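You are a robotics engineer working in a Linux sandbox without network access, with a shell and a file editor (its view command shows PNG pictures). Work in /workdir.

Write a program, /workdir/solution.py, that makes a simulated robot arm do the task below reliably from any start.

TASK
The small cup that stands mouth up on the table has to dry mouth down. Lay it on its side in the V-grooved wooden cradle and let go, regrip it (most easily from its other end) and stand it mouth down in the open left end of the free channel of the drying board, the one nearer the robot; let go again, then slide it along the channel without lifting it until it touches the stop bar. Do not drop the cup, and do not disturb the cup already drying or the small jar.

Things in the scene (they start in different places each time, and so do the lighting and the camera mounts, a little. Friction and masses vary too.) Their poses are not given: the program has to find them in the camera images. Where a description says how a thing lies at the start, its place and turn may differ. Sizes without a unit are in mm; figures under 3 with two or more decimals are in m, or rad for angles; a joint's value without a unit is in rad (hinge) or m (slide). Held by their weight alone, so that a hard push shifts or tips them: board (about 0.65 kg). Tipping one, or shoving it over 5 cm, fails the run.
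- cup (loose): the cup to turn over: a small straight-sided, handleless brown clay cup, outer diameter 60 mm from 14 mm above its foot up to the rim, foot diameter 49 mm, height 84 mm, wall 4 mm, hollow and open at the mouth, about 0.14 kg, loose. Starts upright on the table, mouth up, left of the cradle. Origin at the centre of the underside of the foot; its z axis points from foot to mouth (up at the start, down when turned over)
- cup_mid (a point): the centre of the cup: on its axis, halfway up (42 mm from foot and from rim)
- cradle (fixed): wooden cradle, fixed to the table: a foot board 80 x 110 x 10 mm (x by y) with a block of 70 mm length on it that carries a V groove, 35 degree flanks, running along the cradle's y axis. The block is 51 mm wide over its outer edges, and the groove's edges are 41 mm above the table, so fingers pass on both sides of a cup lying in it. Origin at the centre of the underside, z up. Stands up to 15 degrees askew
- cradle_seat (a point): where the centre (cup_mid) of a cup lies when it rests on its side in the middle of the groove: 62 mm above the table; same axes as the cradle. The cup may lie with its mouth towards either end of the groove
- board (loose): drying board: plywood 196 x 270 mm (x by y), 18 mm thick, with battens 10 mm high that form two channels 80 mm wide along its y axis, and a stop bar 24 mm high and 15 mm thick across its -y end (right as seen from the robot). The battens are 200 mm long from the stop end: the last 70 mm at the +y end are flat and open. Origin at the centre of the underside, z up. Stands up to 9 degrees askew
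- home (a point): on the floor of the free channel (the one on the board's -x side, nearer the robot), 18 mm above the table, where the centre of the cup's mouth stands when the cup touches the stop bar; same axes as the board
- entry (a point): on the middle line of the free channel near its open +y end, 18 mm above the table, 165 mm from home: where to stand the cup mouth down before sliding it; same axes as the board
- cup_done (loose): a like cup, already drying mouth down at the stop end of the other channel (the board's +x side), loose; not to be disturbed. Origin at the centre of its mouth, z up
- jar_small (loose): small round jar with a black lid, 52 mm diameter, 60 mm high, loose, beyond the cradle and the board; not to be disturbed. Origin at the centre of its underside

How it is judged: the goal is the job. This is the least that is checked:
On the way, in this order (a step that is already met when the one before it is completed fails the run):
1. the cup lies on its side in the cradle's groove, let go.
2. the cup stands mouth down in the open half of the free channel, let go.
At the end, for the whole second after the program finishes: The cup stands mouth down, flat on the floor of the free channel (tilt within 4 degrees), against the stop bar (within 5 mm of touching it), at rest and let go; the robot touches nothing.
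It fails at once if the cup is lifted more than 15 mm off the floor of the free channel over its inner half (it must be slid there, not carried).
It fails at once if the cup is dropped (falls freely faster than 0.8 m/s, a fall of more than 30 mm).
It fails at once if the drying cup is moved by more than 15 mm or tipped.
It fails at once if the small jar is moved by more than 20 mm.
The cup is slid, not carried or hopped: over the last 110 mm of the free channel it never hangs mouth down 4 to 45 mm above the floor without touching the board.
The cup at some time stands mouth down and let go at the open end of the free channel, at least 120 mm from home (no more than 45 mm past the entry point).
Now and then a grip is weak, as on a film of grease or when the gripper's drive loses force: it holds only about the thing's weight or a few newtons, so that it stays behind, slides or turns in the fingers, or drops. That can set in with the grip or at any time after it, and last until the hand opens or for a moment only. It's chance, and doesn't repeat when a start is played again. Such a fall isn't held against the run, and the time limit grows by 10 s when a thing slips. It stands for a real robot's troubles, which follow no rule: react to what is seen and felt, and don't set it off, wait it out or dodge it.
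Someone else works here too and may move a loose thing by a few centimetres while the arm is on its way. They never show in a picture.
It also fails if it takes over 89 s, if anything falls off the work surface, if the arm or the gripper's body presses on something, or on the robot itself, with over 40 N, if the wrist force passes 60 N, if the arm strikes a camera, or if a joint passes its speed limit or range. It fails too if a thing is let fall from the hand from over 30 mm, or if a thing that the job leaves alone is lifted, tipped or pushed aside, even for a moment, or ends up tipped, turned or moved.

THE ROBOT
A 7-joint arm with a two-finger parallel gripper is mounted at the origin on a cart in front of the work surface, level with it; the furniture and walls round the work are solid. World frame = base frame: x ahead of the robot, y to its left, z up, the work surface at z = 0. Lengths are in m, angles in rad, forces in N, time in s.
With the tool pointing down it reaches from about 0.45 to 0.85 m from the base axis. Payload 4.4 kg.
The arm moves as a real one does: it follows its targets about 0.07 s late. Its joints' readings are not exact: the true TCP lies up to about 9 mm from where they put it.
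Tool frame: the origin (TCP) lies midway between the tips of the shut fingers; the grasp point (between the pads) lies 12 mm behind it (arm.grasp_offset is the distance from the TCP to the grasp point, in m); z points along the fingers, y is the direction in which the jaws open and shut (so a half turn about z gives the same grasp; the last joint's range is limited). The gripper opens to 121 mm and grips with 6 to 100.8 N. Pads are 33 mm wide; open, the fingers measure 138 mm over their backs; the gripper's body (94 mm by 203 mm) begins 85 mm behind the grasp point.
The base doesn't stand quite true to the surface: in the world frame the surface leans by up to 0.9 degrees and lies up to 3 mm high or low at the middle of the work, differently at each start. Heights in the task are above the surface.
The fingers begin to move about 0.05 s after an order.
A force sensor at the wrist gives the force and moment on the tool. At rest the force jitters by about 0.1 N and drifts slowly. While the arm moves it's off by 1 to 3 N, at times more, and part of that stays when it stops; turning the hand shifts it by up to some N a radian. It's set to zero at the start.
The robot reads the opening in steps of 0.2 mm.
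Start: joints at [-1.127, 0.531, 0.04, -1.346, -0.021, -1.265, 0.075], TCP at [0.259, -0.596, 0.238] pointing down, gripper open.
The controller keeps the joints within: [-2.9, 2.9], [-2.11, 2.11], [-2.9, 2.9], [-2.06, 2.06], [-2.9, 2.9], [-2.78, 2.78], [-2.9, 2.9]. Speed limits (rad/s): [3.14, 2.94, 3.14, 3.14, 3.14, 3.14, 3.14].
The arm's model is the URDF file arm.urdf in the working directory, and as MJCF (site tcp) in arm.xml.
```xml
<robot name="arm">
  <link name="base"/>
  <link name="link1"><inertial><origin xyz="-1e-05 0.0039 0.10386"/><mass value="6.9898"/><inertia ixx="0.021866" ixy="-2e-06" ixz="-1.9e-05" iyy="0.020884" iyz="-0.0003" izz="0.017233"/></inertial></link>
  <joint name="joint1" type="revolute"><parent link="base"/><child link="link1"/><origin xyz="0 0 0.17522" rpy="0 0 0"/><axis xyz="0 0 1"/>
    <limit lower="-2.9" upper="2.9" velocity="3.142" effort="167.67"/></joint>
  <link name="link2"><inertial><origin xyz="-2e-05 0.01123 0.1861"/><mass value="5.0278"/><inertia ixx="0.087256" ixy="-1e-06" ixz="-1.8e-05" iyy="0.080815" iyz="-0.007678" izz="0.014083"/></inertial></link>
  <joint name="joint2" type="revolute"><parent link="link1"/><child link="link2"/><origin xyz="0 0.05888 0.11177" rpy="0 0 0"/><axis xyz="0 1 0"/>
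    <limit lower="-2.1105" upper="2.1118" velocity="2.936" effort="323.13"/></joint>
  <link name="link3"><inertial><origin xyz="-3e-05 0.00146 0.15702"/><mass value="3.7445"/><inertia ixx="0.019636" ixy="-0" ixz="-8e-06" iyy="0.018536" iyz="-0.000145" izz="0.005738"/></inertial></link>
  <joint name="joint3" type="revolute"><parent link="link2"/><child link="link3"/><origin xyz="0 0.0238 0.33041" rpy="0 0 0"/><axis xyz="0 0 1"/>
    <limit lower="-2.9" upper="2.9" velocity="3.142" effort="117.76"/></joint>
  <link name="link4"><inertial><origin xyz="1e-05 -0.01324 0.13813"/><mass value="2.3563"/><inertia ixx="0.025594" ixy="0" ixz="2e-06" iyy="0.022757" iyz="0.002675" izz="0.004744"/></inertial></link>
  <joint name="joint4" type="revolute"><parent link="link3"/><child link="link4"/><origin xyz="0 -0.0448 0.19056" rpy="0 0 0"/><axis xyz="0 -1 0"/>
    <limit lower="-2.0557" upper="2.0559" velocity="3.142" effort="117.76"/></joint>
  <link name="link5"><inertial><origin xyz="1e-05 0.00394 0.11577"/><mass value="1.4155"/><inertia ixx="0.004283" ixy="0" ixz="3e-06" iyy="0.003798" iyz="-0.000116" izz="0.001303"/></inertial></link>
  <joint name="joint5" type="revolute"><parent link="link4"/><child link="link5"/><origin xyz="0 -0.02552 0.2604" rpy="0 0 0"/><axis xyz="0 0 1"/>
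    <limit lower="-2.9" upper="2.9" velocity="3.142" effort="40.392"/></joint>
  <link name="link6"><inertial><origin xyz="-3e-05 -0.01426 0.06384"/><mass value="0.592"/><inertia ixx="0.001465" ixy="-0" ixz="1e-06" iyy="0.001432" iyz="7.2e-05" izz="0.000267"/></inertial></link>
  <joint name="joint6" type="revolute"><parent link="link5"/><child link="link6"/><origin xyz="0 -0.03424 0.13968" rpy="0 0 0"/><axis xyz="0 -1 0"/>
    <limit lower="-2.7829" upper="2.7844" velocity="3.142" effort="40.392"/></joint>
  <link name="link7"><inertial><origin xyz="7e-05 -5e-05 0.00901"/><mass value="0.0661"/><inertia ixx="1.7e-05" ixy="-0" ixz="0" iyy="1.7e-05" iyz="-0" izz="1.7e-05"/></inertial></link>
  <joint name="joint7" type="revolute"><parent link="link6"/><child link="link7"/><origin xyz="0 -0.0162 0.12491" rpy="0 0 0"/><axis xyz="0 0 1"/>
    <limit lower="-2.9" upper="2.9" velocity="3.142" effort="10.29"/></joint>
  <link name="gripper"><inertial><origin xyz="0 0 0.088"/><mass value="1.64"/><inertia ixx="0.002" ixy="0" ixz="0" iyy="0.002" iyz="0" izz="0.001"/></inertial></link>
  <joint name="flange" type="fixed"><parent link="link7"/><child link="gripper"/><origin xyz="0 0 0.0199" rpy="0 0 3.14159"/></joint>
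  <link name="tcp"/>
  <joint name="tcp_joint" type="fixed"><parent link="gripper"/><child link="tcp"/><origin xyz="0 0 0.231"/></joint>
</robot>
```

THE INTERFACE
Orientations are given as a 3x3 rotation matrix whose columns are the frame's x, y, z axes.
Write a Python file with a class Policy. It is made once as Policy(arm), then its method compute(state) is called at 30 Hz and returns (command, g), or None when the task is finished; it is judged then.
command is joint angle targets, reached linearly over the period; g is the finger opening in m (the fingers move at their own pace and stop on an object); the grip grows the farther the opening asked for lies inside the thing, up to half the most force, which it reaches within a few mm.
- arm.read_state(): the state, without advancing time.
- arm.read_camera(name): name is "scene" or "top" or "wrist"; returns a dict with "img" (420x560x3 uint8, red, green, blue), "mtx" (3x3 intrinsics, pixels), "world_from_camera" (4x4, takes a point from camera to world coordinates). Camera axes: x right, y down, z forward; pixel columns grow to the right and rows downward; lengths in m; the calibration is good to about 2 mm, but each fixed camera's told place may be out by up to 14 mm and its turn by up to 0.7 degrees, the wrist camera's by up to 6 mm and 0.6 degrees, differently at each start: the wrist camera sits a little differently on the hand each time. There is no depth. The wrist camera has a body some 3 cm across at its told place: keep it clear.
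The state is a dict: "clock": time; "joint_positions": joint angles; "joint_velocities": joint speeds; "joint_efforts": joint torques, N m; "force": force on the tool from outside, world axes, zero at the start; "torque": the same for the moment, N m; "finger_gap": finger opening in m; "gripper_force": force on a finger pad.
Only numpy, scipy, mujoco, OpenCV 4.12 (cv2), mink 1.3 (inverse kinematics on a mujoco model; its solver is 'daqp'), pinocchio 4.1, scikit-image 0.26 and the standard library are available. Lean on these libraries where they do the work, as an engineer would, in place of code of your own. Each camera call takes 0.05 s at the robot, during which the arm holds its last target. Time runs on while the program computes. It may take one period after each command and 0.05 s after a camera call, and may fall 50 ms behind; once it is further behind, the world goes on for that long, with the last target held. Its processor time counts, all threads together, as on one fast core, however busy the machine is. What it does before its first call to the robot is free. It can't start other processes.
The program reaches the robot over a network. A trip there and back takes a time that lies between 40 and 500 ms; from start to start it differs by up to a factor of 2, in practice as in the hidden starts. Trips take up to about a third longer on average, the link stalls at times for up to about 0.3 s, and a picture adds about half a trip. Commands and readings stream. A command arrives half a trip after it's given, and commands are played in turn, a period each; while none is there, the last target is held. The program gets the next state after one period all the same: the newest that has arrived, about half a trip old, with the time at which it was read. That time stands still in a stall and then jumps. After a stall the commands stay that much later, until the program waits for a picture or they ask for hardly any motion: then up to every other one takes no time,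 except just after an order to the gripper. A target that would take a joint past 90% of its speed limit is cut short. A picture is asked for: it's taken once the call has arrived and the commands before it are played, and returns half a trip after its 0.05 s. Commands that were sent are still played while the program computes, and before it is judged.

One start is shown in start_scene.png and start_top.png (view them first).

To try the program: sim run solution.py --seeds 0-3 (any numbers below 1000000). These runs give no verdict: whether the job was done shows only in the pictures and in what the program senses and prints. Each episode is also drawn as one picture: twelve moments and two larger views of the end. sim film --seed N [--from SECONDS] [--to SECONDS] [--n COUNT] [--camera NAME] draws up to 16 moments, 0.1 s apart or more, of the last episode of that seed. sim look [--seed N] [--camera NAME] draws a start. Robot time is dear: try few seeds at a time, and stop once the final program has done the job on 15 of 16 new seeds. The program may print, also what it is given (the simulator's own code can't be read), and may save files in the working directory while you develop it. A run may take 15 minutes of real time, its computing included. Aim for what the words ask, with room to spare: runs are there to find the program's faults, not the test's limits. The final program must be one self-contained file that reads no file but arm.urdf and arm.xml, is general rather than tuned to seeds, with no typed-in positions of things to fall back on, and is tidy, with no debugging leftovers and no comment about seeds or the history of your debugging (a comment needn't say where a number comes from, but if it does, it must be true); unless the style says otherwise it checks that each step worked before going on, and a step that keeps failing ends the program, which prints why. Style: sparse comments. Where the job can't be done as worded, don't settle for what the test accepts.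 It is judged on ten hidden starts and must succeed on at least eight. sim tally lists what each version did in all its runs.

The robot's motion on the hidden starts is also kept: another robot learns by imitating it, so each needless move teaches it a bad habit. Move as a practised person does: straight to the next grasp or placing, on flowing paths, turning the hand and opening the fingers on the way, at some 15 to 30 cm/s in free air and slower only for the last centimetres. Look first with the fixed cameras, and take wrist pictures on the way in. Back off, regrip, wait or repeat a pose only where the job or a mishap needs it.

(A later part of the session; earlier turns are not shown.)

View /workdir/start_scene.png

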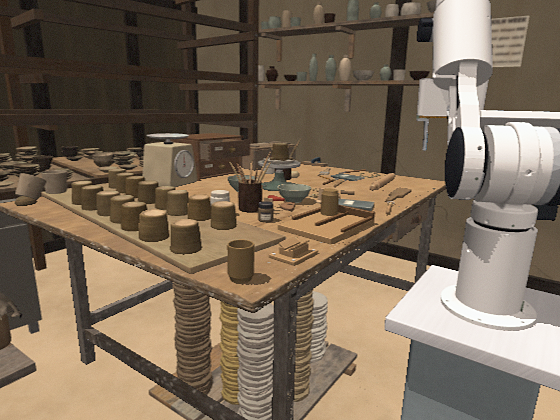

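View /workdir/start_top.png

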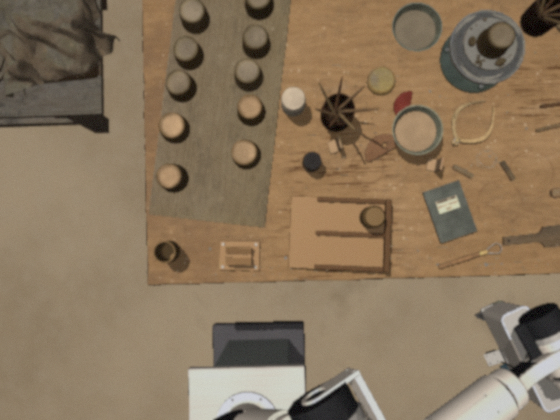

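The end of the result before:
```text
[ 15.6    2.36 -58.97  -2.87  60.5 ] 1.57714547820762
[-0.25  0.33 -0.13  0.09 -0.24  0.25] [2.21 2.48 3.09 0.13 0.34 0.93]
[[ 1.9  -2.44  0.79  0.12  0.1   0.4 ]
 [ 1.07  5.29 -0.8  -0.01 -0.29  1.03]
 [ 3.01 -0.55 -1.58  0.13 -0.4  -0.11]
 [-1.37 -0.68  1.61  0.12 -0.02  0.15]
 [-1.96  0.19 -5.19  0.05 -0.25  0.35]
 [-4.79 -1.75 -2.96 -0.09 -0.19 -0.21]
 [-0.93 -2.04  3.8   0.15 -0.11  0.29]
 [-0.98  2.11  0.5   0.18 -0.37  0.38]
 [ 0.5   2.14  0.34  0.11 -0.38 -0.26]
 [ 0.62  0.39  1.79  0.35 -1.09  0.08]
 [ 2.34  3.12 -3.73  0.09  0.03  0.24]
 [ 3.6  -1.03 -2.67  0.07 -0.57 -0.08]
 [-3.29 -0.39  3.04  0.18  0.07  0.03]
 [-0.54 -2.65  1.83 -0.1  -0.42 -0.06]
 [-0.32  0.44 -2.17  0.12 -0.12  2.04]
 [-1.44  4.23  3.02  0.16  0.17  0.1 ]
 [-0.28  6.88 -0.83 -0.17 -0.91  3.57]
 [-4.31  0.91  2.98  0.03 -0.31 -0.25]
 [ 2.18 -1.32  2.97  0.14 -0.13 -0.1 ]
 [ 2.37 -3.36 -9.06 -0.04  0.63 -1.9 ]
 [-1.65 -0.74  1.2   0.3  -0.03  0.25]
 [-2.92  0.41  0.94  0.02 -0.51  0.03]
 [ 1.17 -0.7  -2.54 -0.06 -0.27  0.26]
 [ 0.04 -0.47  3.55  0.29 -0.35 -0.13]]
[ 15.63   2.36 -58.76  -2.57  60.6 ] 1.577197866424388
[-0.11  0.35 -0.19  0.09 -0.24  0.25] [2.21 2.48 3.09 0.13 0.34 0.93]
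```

```bash
cd /workdir; cat > dev/c.py <<'E'
import pickle,cv2,numpy as np
def hit(c,u,z):
    T=c['world_from_camera'];r=T[:3,:3]@np.linalg.solve(c['mtx'],[u[0],u[1],1]);return (T[:3,3]+r*(z-T[2,3])/r[2]).round(3)
P={0:[(143,276),(237,270),(440,229)],1:[(818,241),(929,254),(1140,192)],3:[(102,594),(264,606),(470,531)],5:[(1483,606),(1601,635),(1768,590)],6:[(172,944),(264,957),(483,921)],7:[(745,956),(895,972),(1115,898)],10:[(863,1330),(971,1333),(1127,1282)],11:[(1499,1350),(1606,1353),(1825,1274)]}
for s,p in P.items():
    d=pickle.load(open(f'data/s{s}.pkl','rb'))
    print(s,*[hit(d['top'],((u[0]%660)/2+110,(u[1]%360)/2+130),z) for u,z in zip(p,(.084,.02,.025))])
E
python dev/c.py
```

```text
0 [0.449 0.158 0.084] [0.453 0.04  0.02 ] [ 0.509 -0.237  0.025]
1 [0.459 0.133 0.084] [ 0.435 -0.008  0.02 ] [ 0.514 -0.296  0.025]
3 [0.482 0.194 0.084] [ 0.461 -0.017  0.02 ] [ 0.561 -0.302  0.025]
5 [0.478 0.119 0.084] [ 0.433 -0.032  0.02 ] [ 0.489 -0.263  0.025]
6 [0.486 0.092 0.084] [ 0.47  -0.027  0.02 ] [ 0.528 -0.329  0.025]
7 [0.483 0.194 0.084] [0.457 0.005 0.02 ] [ 0.554 -0.295  0.025]
10 [0.464 0.057 0.084] [ 0.453 -0.085  0.02 ] [ 0.516 -0.303  0.025]
11 [0.443 0.095 0.084] [ 0.438 -0.041  0.02 ] [ 0.548 -0.336  0.025]
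```

```bash
cd /workdir; cat > dev/explore.py <<'E'
import numpy as np, pickle, mujoco, mink, time
from scipy.spatial.transform import Rotation as Ro, Slerp
def hand(yaw,tilt):
    return Ro.from_euler('ZX',[yaw,-np.radians(tilt)]).as_matrix()@np.array([[0,-1,0],[-1,0,0],[0,0,-1.]])
class Policy:
    def __init__(s,arm):
        s.arm=arm;s.m=mujoco.MjModel.from_xml_path('arm.xml');s.c=mink.Configuration(s.m)
        s.t=mink.FrameTask('tcp','site',1.,.3,lm_damping=1e-3);s.p=mink.PostureTask(s.m,np.array([0,0,.01,0,0,0,0]),gain=.05);s.p.set_target(np.zeros(7))
        s.gen=s.run();s.g=.121;s.pics=[]
    def compute(s,st):
        s.st=st;return next(s.gen,None)
    def go(s,p,R,T):
        X=s.c.get_transform_frame_to_world('tcp','site').as_matrix();sl=Slerp([0,1],Ro.from_matrix([X[:3,:3],R]));n=int(T*30);t0=time.process_time();m4=0
        for i in range(1,n+1):
            u=i/n;u=u*u*(3-2*u);Y=np.eye(4);Y[:3,:3]=sl(u).as_matrix();Y[:3,3]=X[:3,3]*(1-u)+u*np.array(p)
            s.t.set_target(mink.SE3.from_matrix(Y))
            for k in range(2): s.c.integrate_inplace(mink.solve_ik(s.c,[s.t,s.p],1.,'daqp',1e-6),1.)
            m4=min(m4,s.c.q[3])
            yield s.c.q.copy(),s.g
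        print(s.c.q.round(2),m4,np.abs(s.t.compute_error(s.c)).max().round(5),(time.process_time()-t0)/n)
        for k in range(2):
            c=s.arm.read_camera('wrist');c['st']=s.arm.read_state();c['q']=s.c.q.copy();s.pics.append(c)
    def run(s):
        s.c.update(s.st['joint_positions'])
        top=s.arm.read_camera('top')
        ref=pickle.load(open('/workdir/data/s3.pkl','rb'))['top']['world_from_camera']
        sd=3 if np.allclose(ref,top['world_from_camera']) else 11
        cup,cr,b={3:([.482,.194],[.461,-.017],[.561,-.302]),11:([.443,.095],[.438,-.041],[.548,-.336])}[sd]
        yield from s.go([b[0]-.03,b[1],.2],hand(0,10),1.8)
        yield from s.go([cup[0],cup[1]+.04,.14],hand(0,45),2.2)
        yield from s.go([cr[0],cr[1]+.01,.14],hand(0,40),1.2)
        yield from s.go([cr[0]+.02,cr[1],.14],hand(0,0),1.2)
        yield from s.go([cr[0],cr[1],.09],hand(0,-45),1.2)
        s.g=.06
        yield from s.go([cr[0],cr[1]+.02,.09],hand(0.5,-55),1.2)
        yield from s.go([b[0]-.046,b[1]+.08,.11],hand(0,-45),1.5)
        s.g=.032
        yield from s.go([b[0]-.046,b[1]+.11,.07],hand(0,15),1.5)
        pickle.dump(s.pics,open(f'/workdir/data/e{sd}.pkl','wb'))
E
sim run dev/explore.py --seeds 3,11; python - <<'E'
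import pickle,cv2,numpy as np
for s in (3,11):
    P=[p['img'] for p in pickle.load(open(f'data/e{s}.pkl','rb'))];P=P[::2]+[P[3]]
    cv2.imwrite(f'dev/e{s}.png',np.vstack([np.hstack(P[i:i+3]) for i in (0,3,6)])[...,::-1])
E
```

View /workdir/dev/e3.png

View /workdir/dev/e11.png

```text
seed 3: ran (15.87 s)
  peaks (forces smoothed over 0.04 s; joint_speed as a share of its limit): {'wrist_N': 1.98, 'joint_speed': 0.49}; upsets: ['cup was moved 25 mm at 3.5 s']
  printed:
    [-0.36  0.45 -0.   -1.63 -0.19 -1.01  1.31] -1.65340784207859 0.0 0.001136618592592593
    [ 0.85  0.8   0.   -1.48 -0.49 -1.51  2.62] -1.9077455635038885 0.0 0.0010843008181818188
    [ 0.52  0.53 -0.   -2.   -0.67 -1.11  2.55] -2.004962441660401 0.0 0.0012252039722222229
    [ 0.04  0.35  0.   -1.94 -0.   -0.86  1.62] -2.0118999707275615 0.0 0.001249393194444445
    [-0.5   0.67  0.   -1.82  0.72 -1.21  0.6 ] -1.9361877552975781 0.0 0.0011625275277777779
    [-0.37  0.89  0.   -1.48  0.56 -1.59  0.46] -1.8181180282272322 0.0 0.0013084906666666648
    [-0.72  0.86 -0.   -1.32  0.56 -1.55  0.67] -1.4826475634014578 0.0 0.0014255671555555565
    [-0.12  0.53 -0.   -1.96 -0.42 -0.67  1.79] -1.957801277662782 0.0 0.0012182837999999997
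seed 11: ran (16.46 s)
  peaks (forces smoothed over 0.04 s; joint_speed as a share of its limit): {'wrist_N': 6.16, 'joint_speed': 0.48}
  printed:
    [-0.42  0.45 -0.   -1.62 -0.19 -1.    1.25] -1.6344903729857663 0.0 0.0011376732037037037
    [ 0.79  0.66  0.   -1.78 -0.54 -1.34  2.66] -2.011858185125446 0.0 0.0010802639696969698
    [ 0.63  0.52 -0.17 -2.06 -0.63 -1.02  2.5 ] -2.0557 5e-05 0.0013212007777777782
    [ 0.01  0.32 -0.02 -1.99  0.01 -0.84  1.56] -2.0557 0.0 0.0010615741944444439
    [-0.56  0.67  0.   -1.84  0.69 -1.22  0.57] -1.9852455212887792 0.0 0.0012606514444444426
    [-0.41  0.88  0.   -1.52  0.52 -1.58  0.42] -1.837801205356508 0.0 0.001309466361111113
    [-0.76  0.88 -0.   -1.27  0.54 -1.59  0.65] -1.5198011876888513 0.0 0.0012233646888888889
    [-0.18  0.52 -0.   -1.97 -0.43 -0.64  1.73] -1.9732019798409688 0.0 0.0013574222666666684
seed 3 drawn, picture: /workdir/pics/film_26_3.png
seed 11 drawn, picture: /workdir/pics/film_26_11.png
2 run
```

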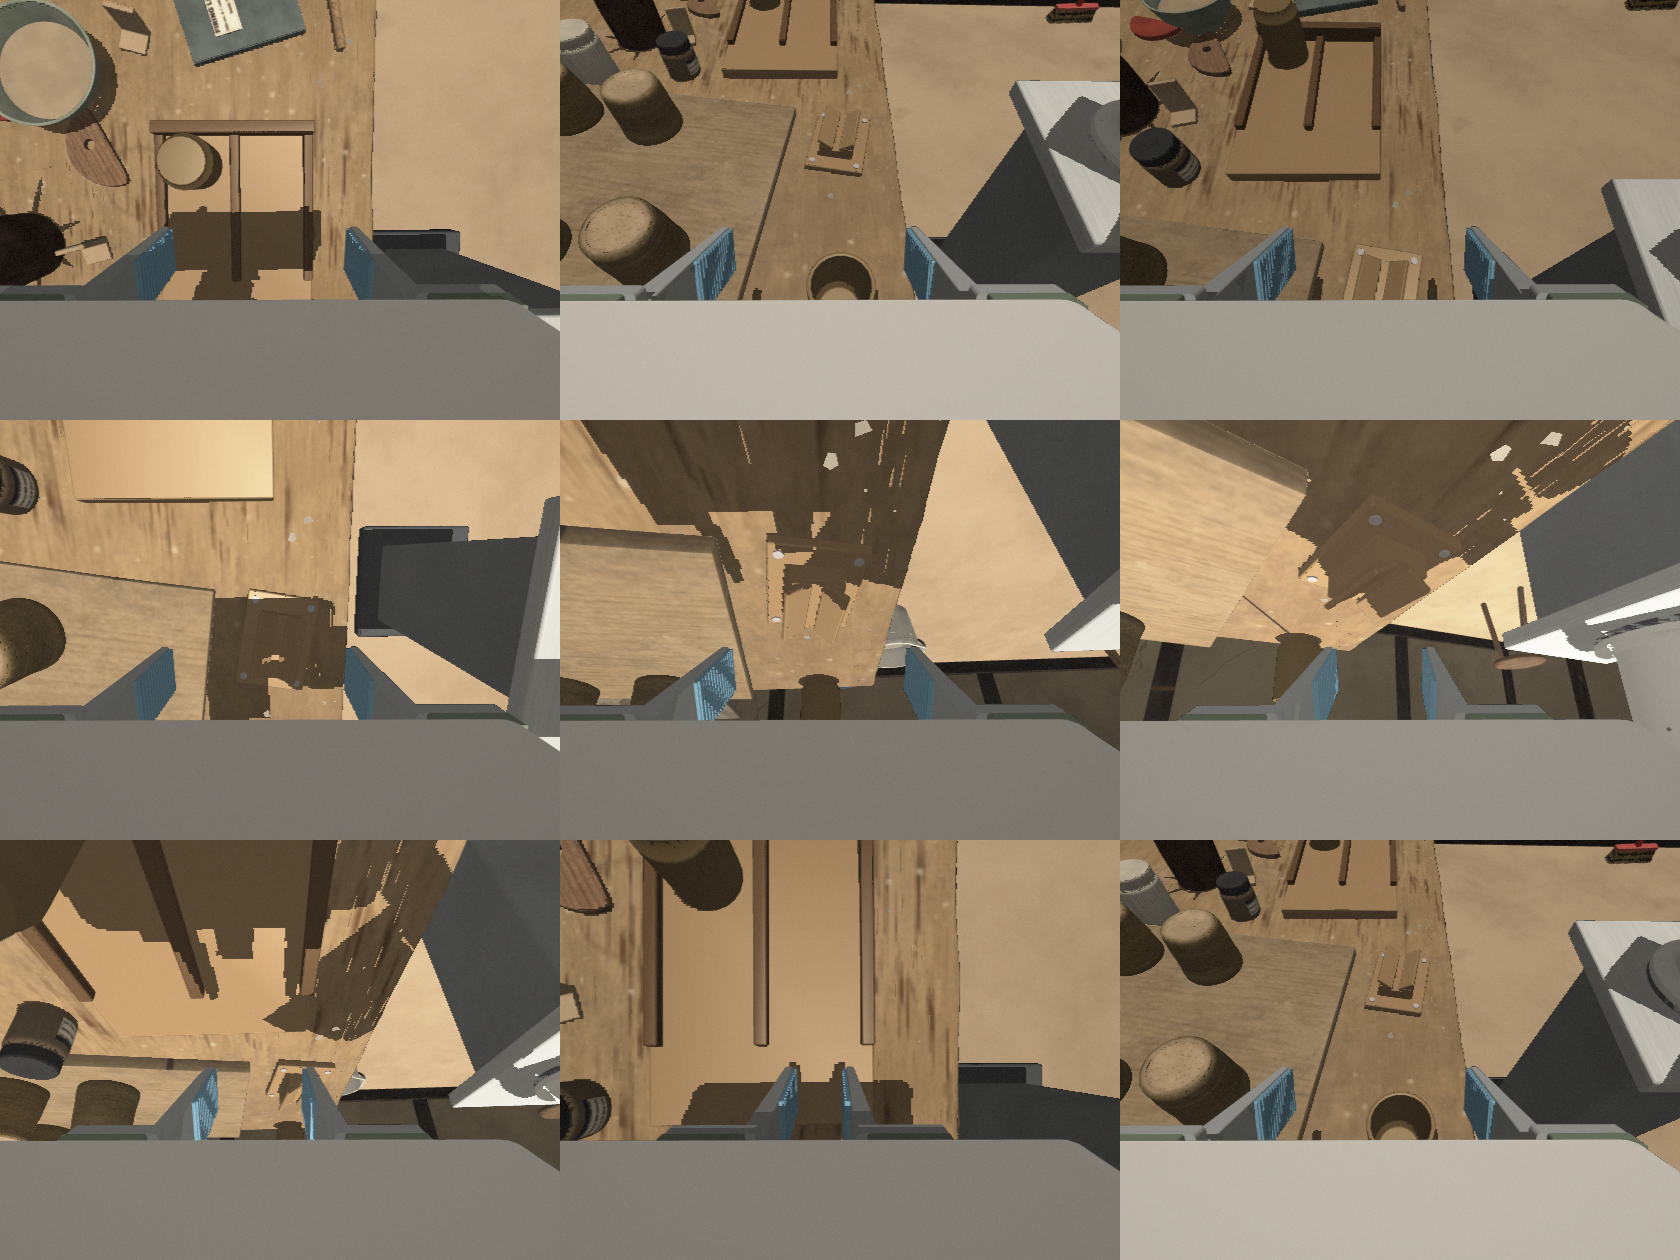

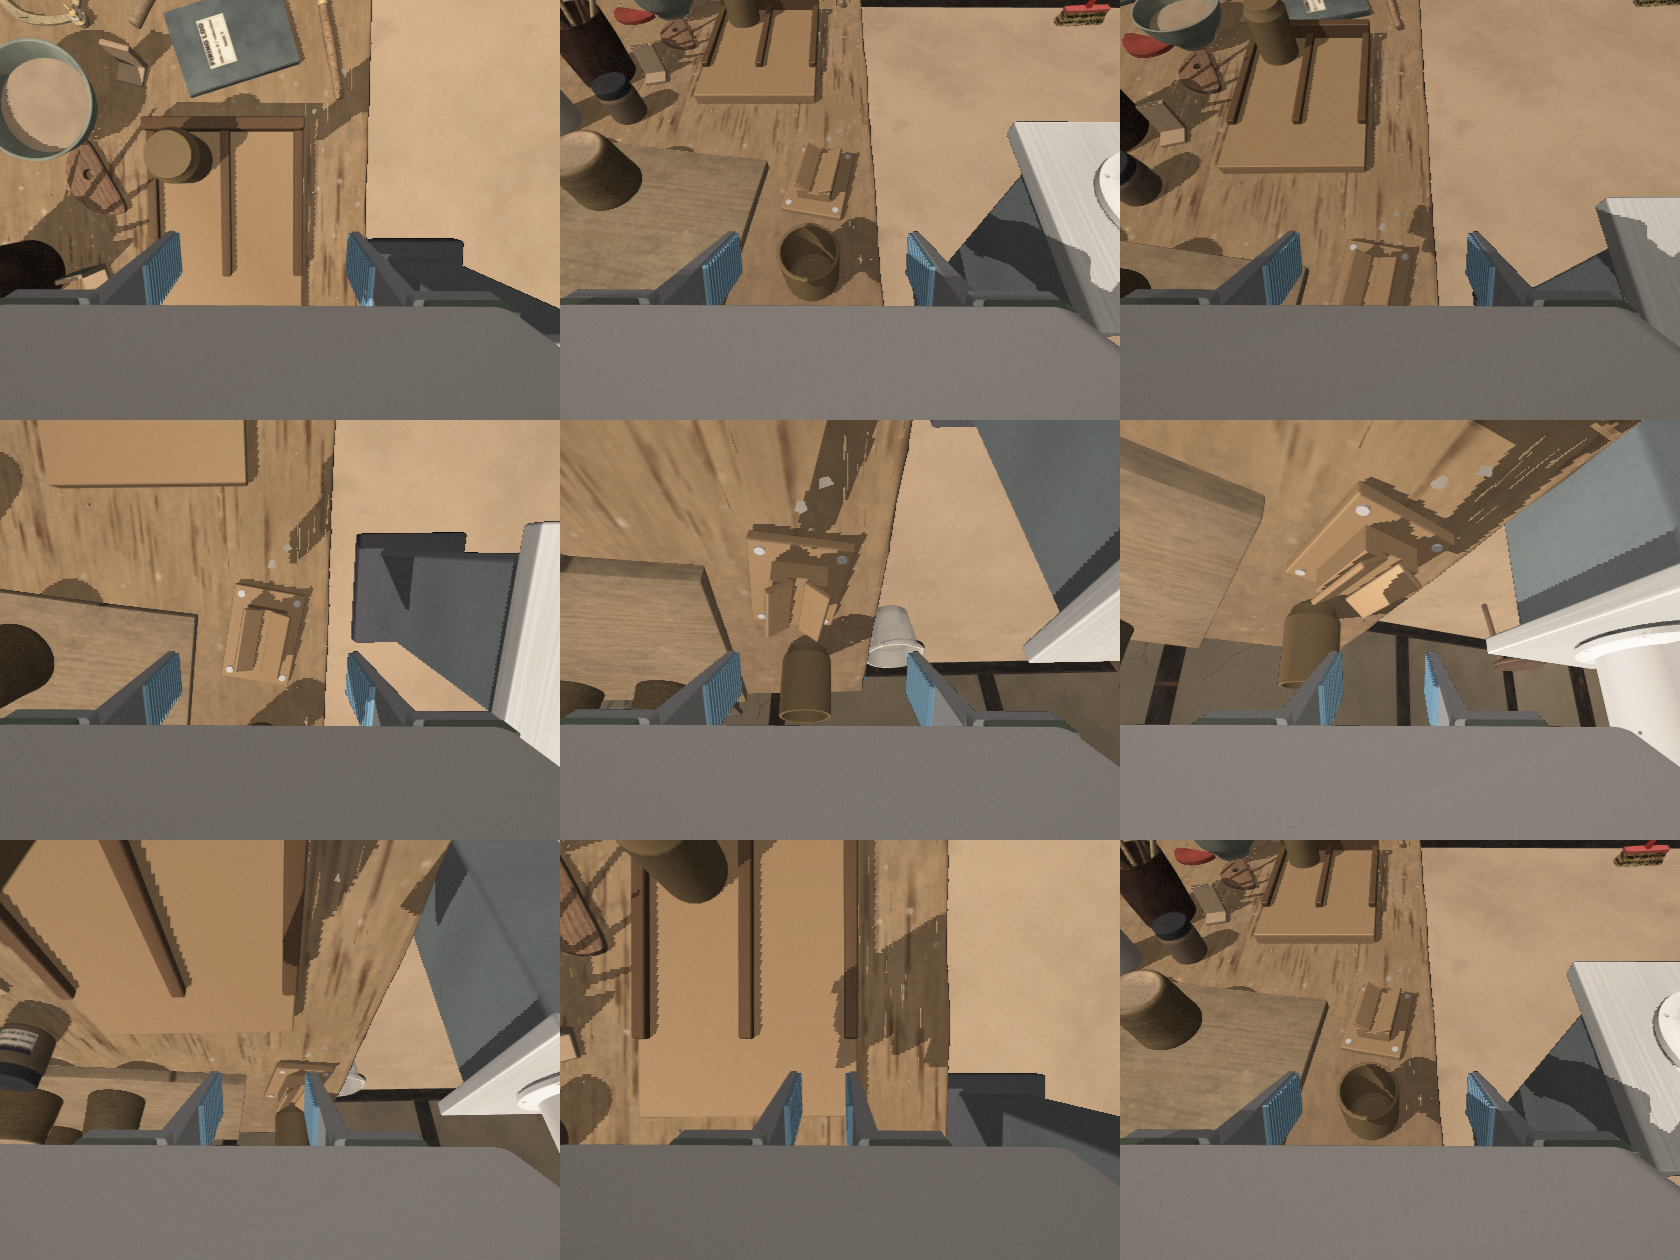

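```bash
cd /workdir; cat > dev/d.py <<'E'
import pickle,cv2,numpy as np
rows=[]
def ch(I):
    L=np.log(cv2.GaussianBlur(I.astype(np.float32),(0,0),.8)+1)
    a=L[...,0]-L[...,1];b=L[...,1]-L[...,2]
    f=lambda x,l,h:cv2.applyColorMap(np.clip((x-l)/(h-l)*255,0,255).astype(np.uint8),cv2.COLORMAP_TURBO)
    return np.hstack([I[...,::-1],f(a/(np.abs(a+b)+.02),.2,.65),f(a+b,.2,1.1)])
for s,k in ((3,2),(3,8),(3,12),(11,2),(11,8),(11,14)):
    rows.append(ch(pickle.load(open(f'data/e{s}.pkl','rb'))[k]['img'][:310]))
cv2.imwrite('dev/w.png',np.vstack(rows))
rows=[]
for s in (1,2,5,11):
    d=pickle.load(open(f'data/s{s}.pkl','rb'))
    rows.append(ch(d['top']['img'][180:300,120:420]));rows.append(ch(d['scene']['img'][180:300,120:420]))
cv2.imwrite('dev/t.png',cv2.resize(np.vstack(rows),None,fx=2,fy=2))
P=pickle.load(open(f'data/e11.pkl','rb'))
cv2.imwrite('dev/w2.png',cv2.resize(np.hstack([P[8]['img'][90:310,170:320],P[10]['img'][50:270,150:345],P[2]['img'][90:310,200:320]]),None,fx=4,fy=4,interpolation=cv2.INTER_CUBIC)[...,::-1])
E
python dev/d.py
```

View /workdir/dev/w.png

View /workdir/dev/t.png

View /workdir/dev/w2.png

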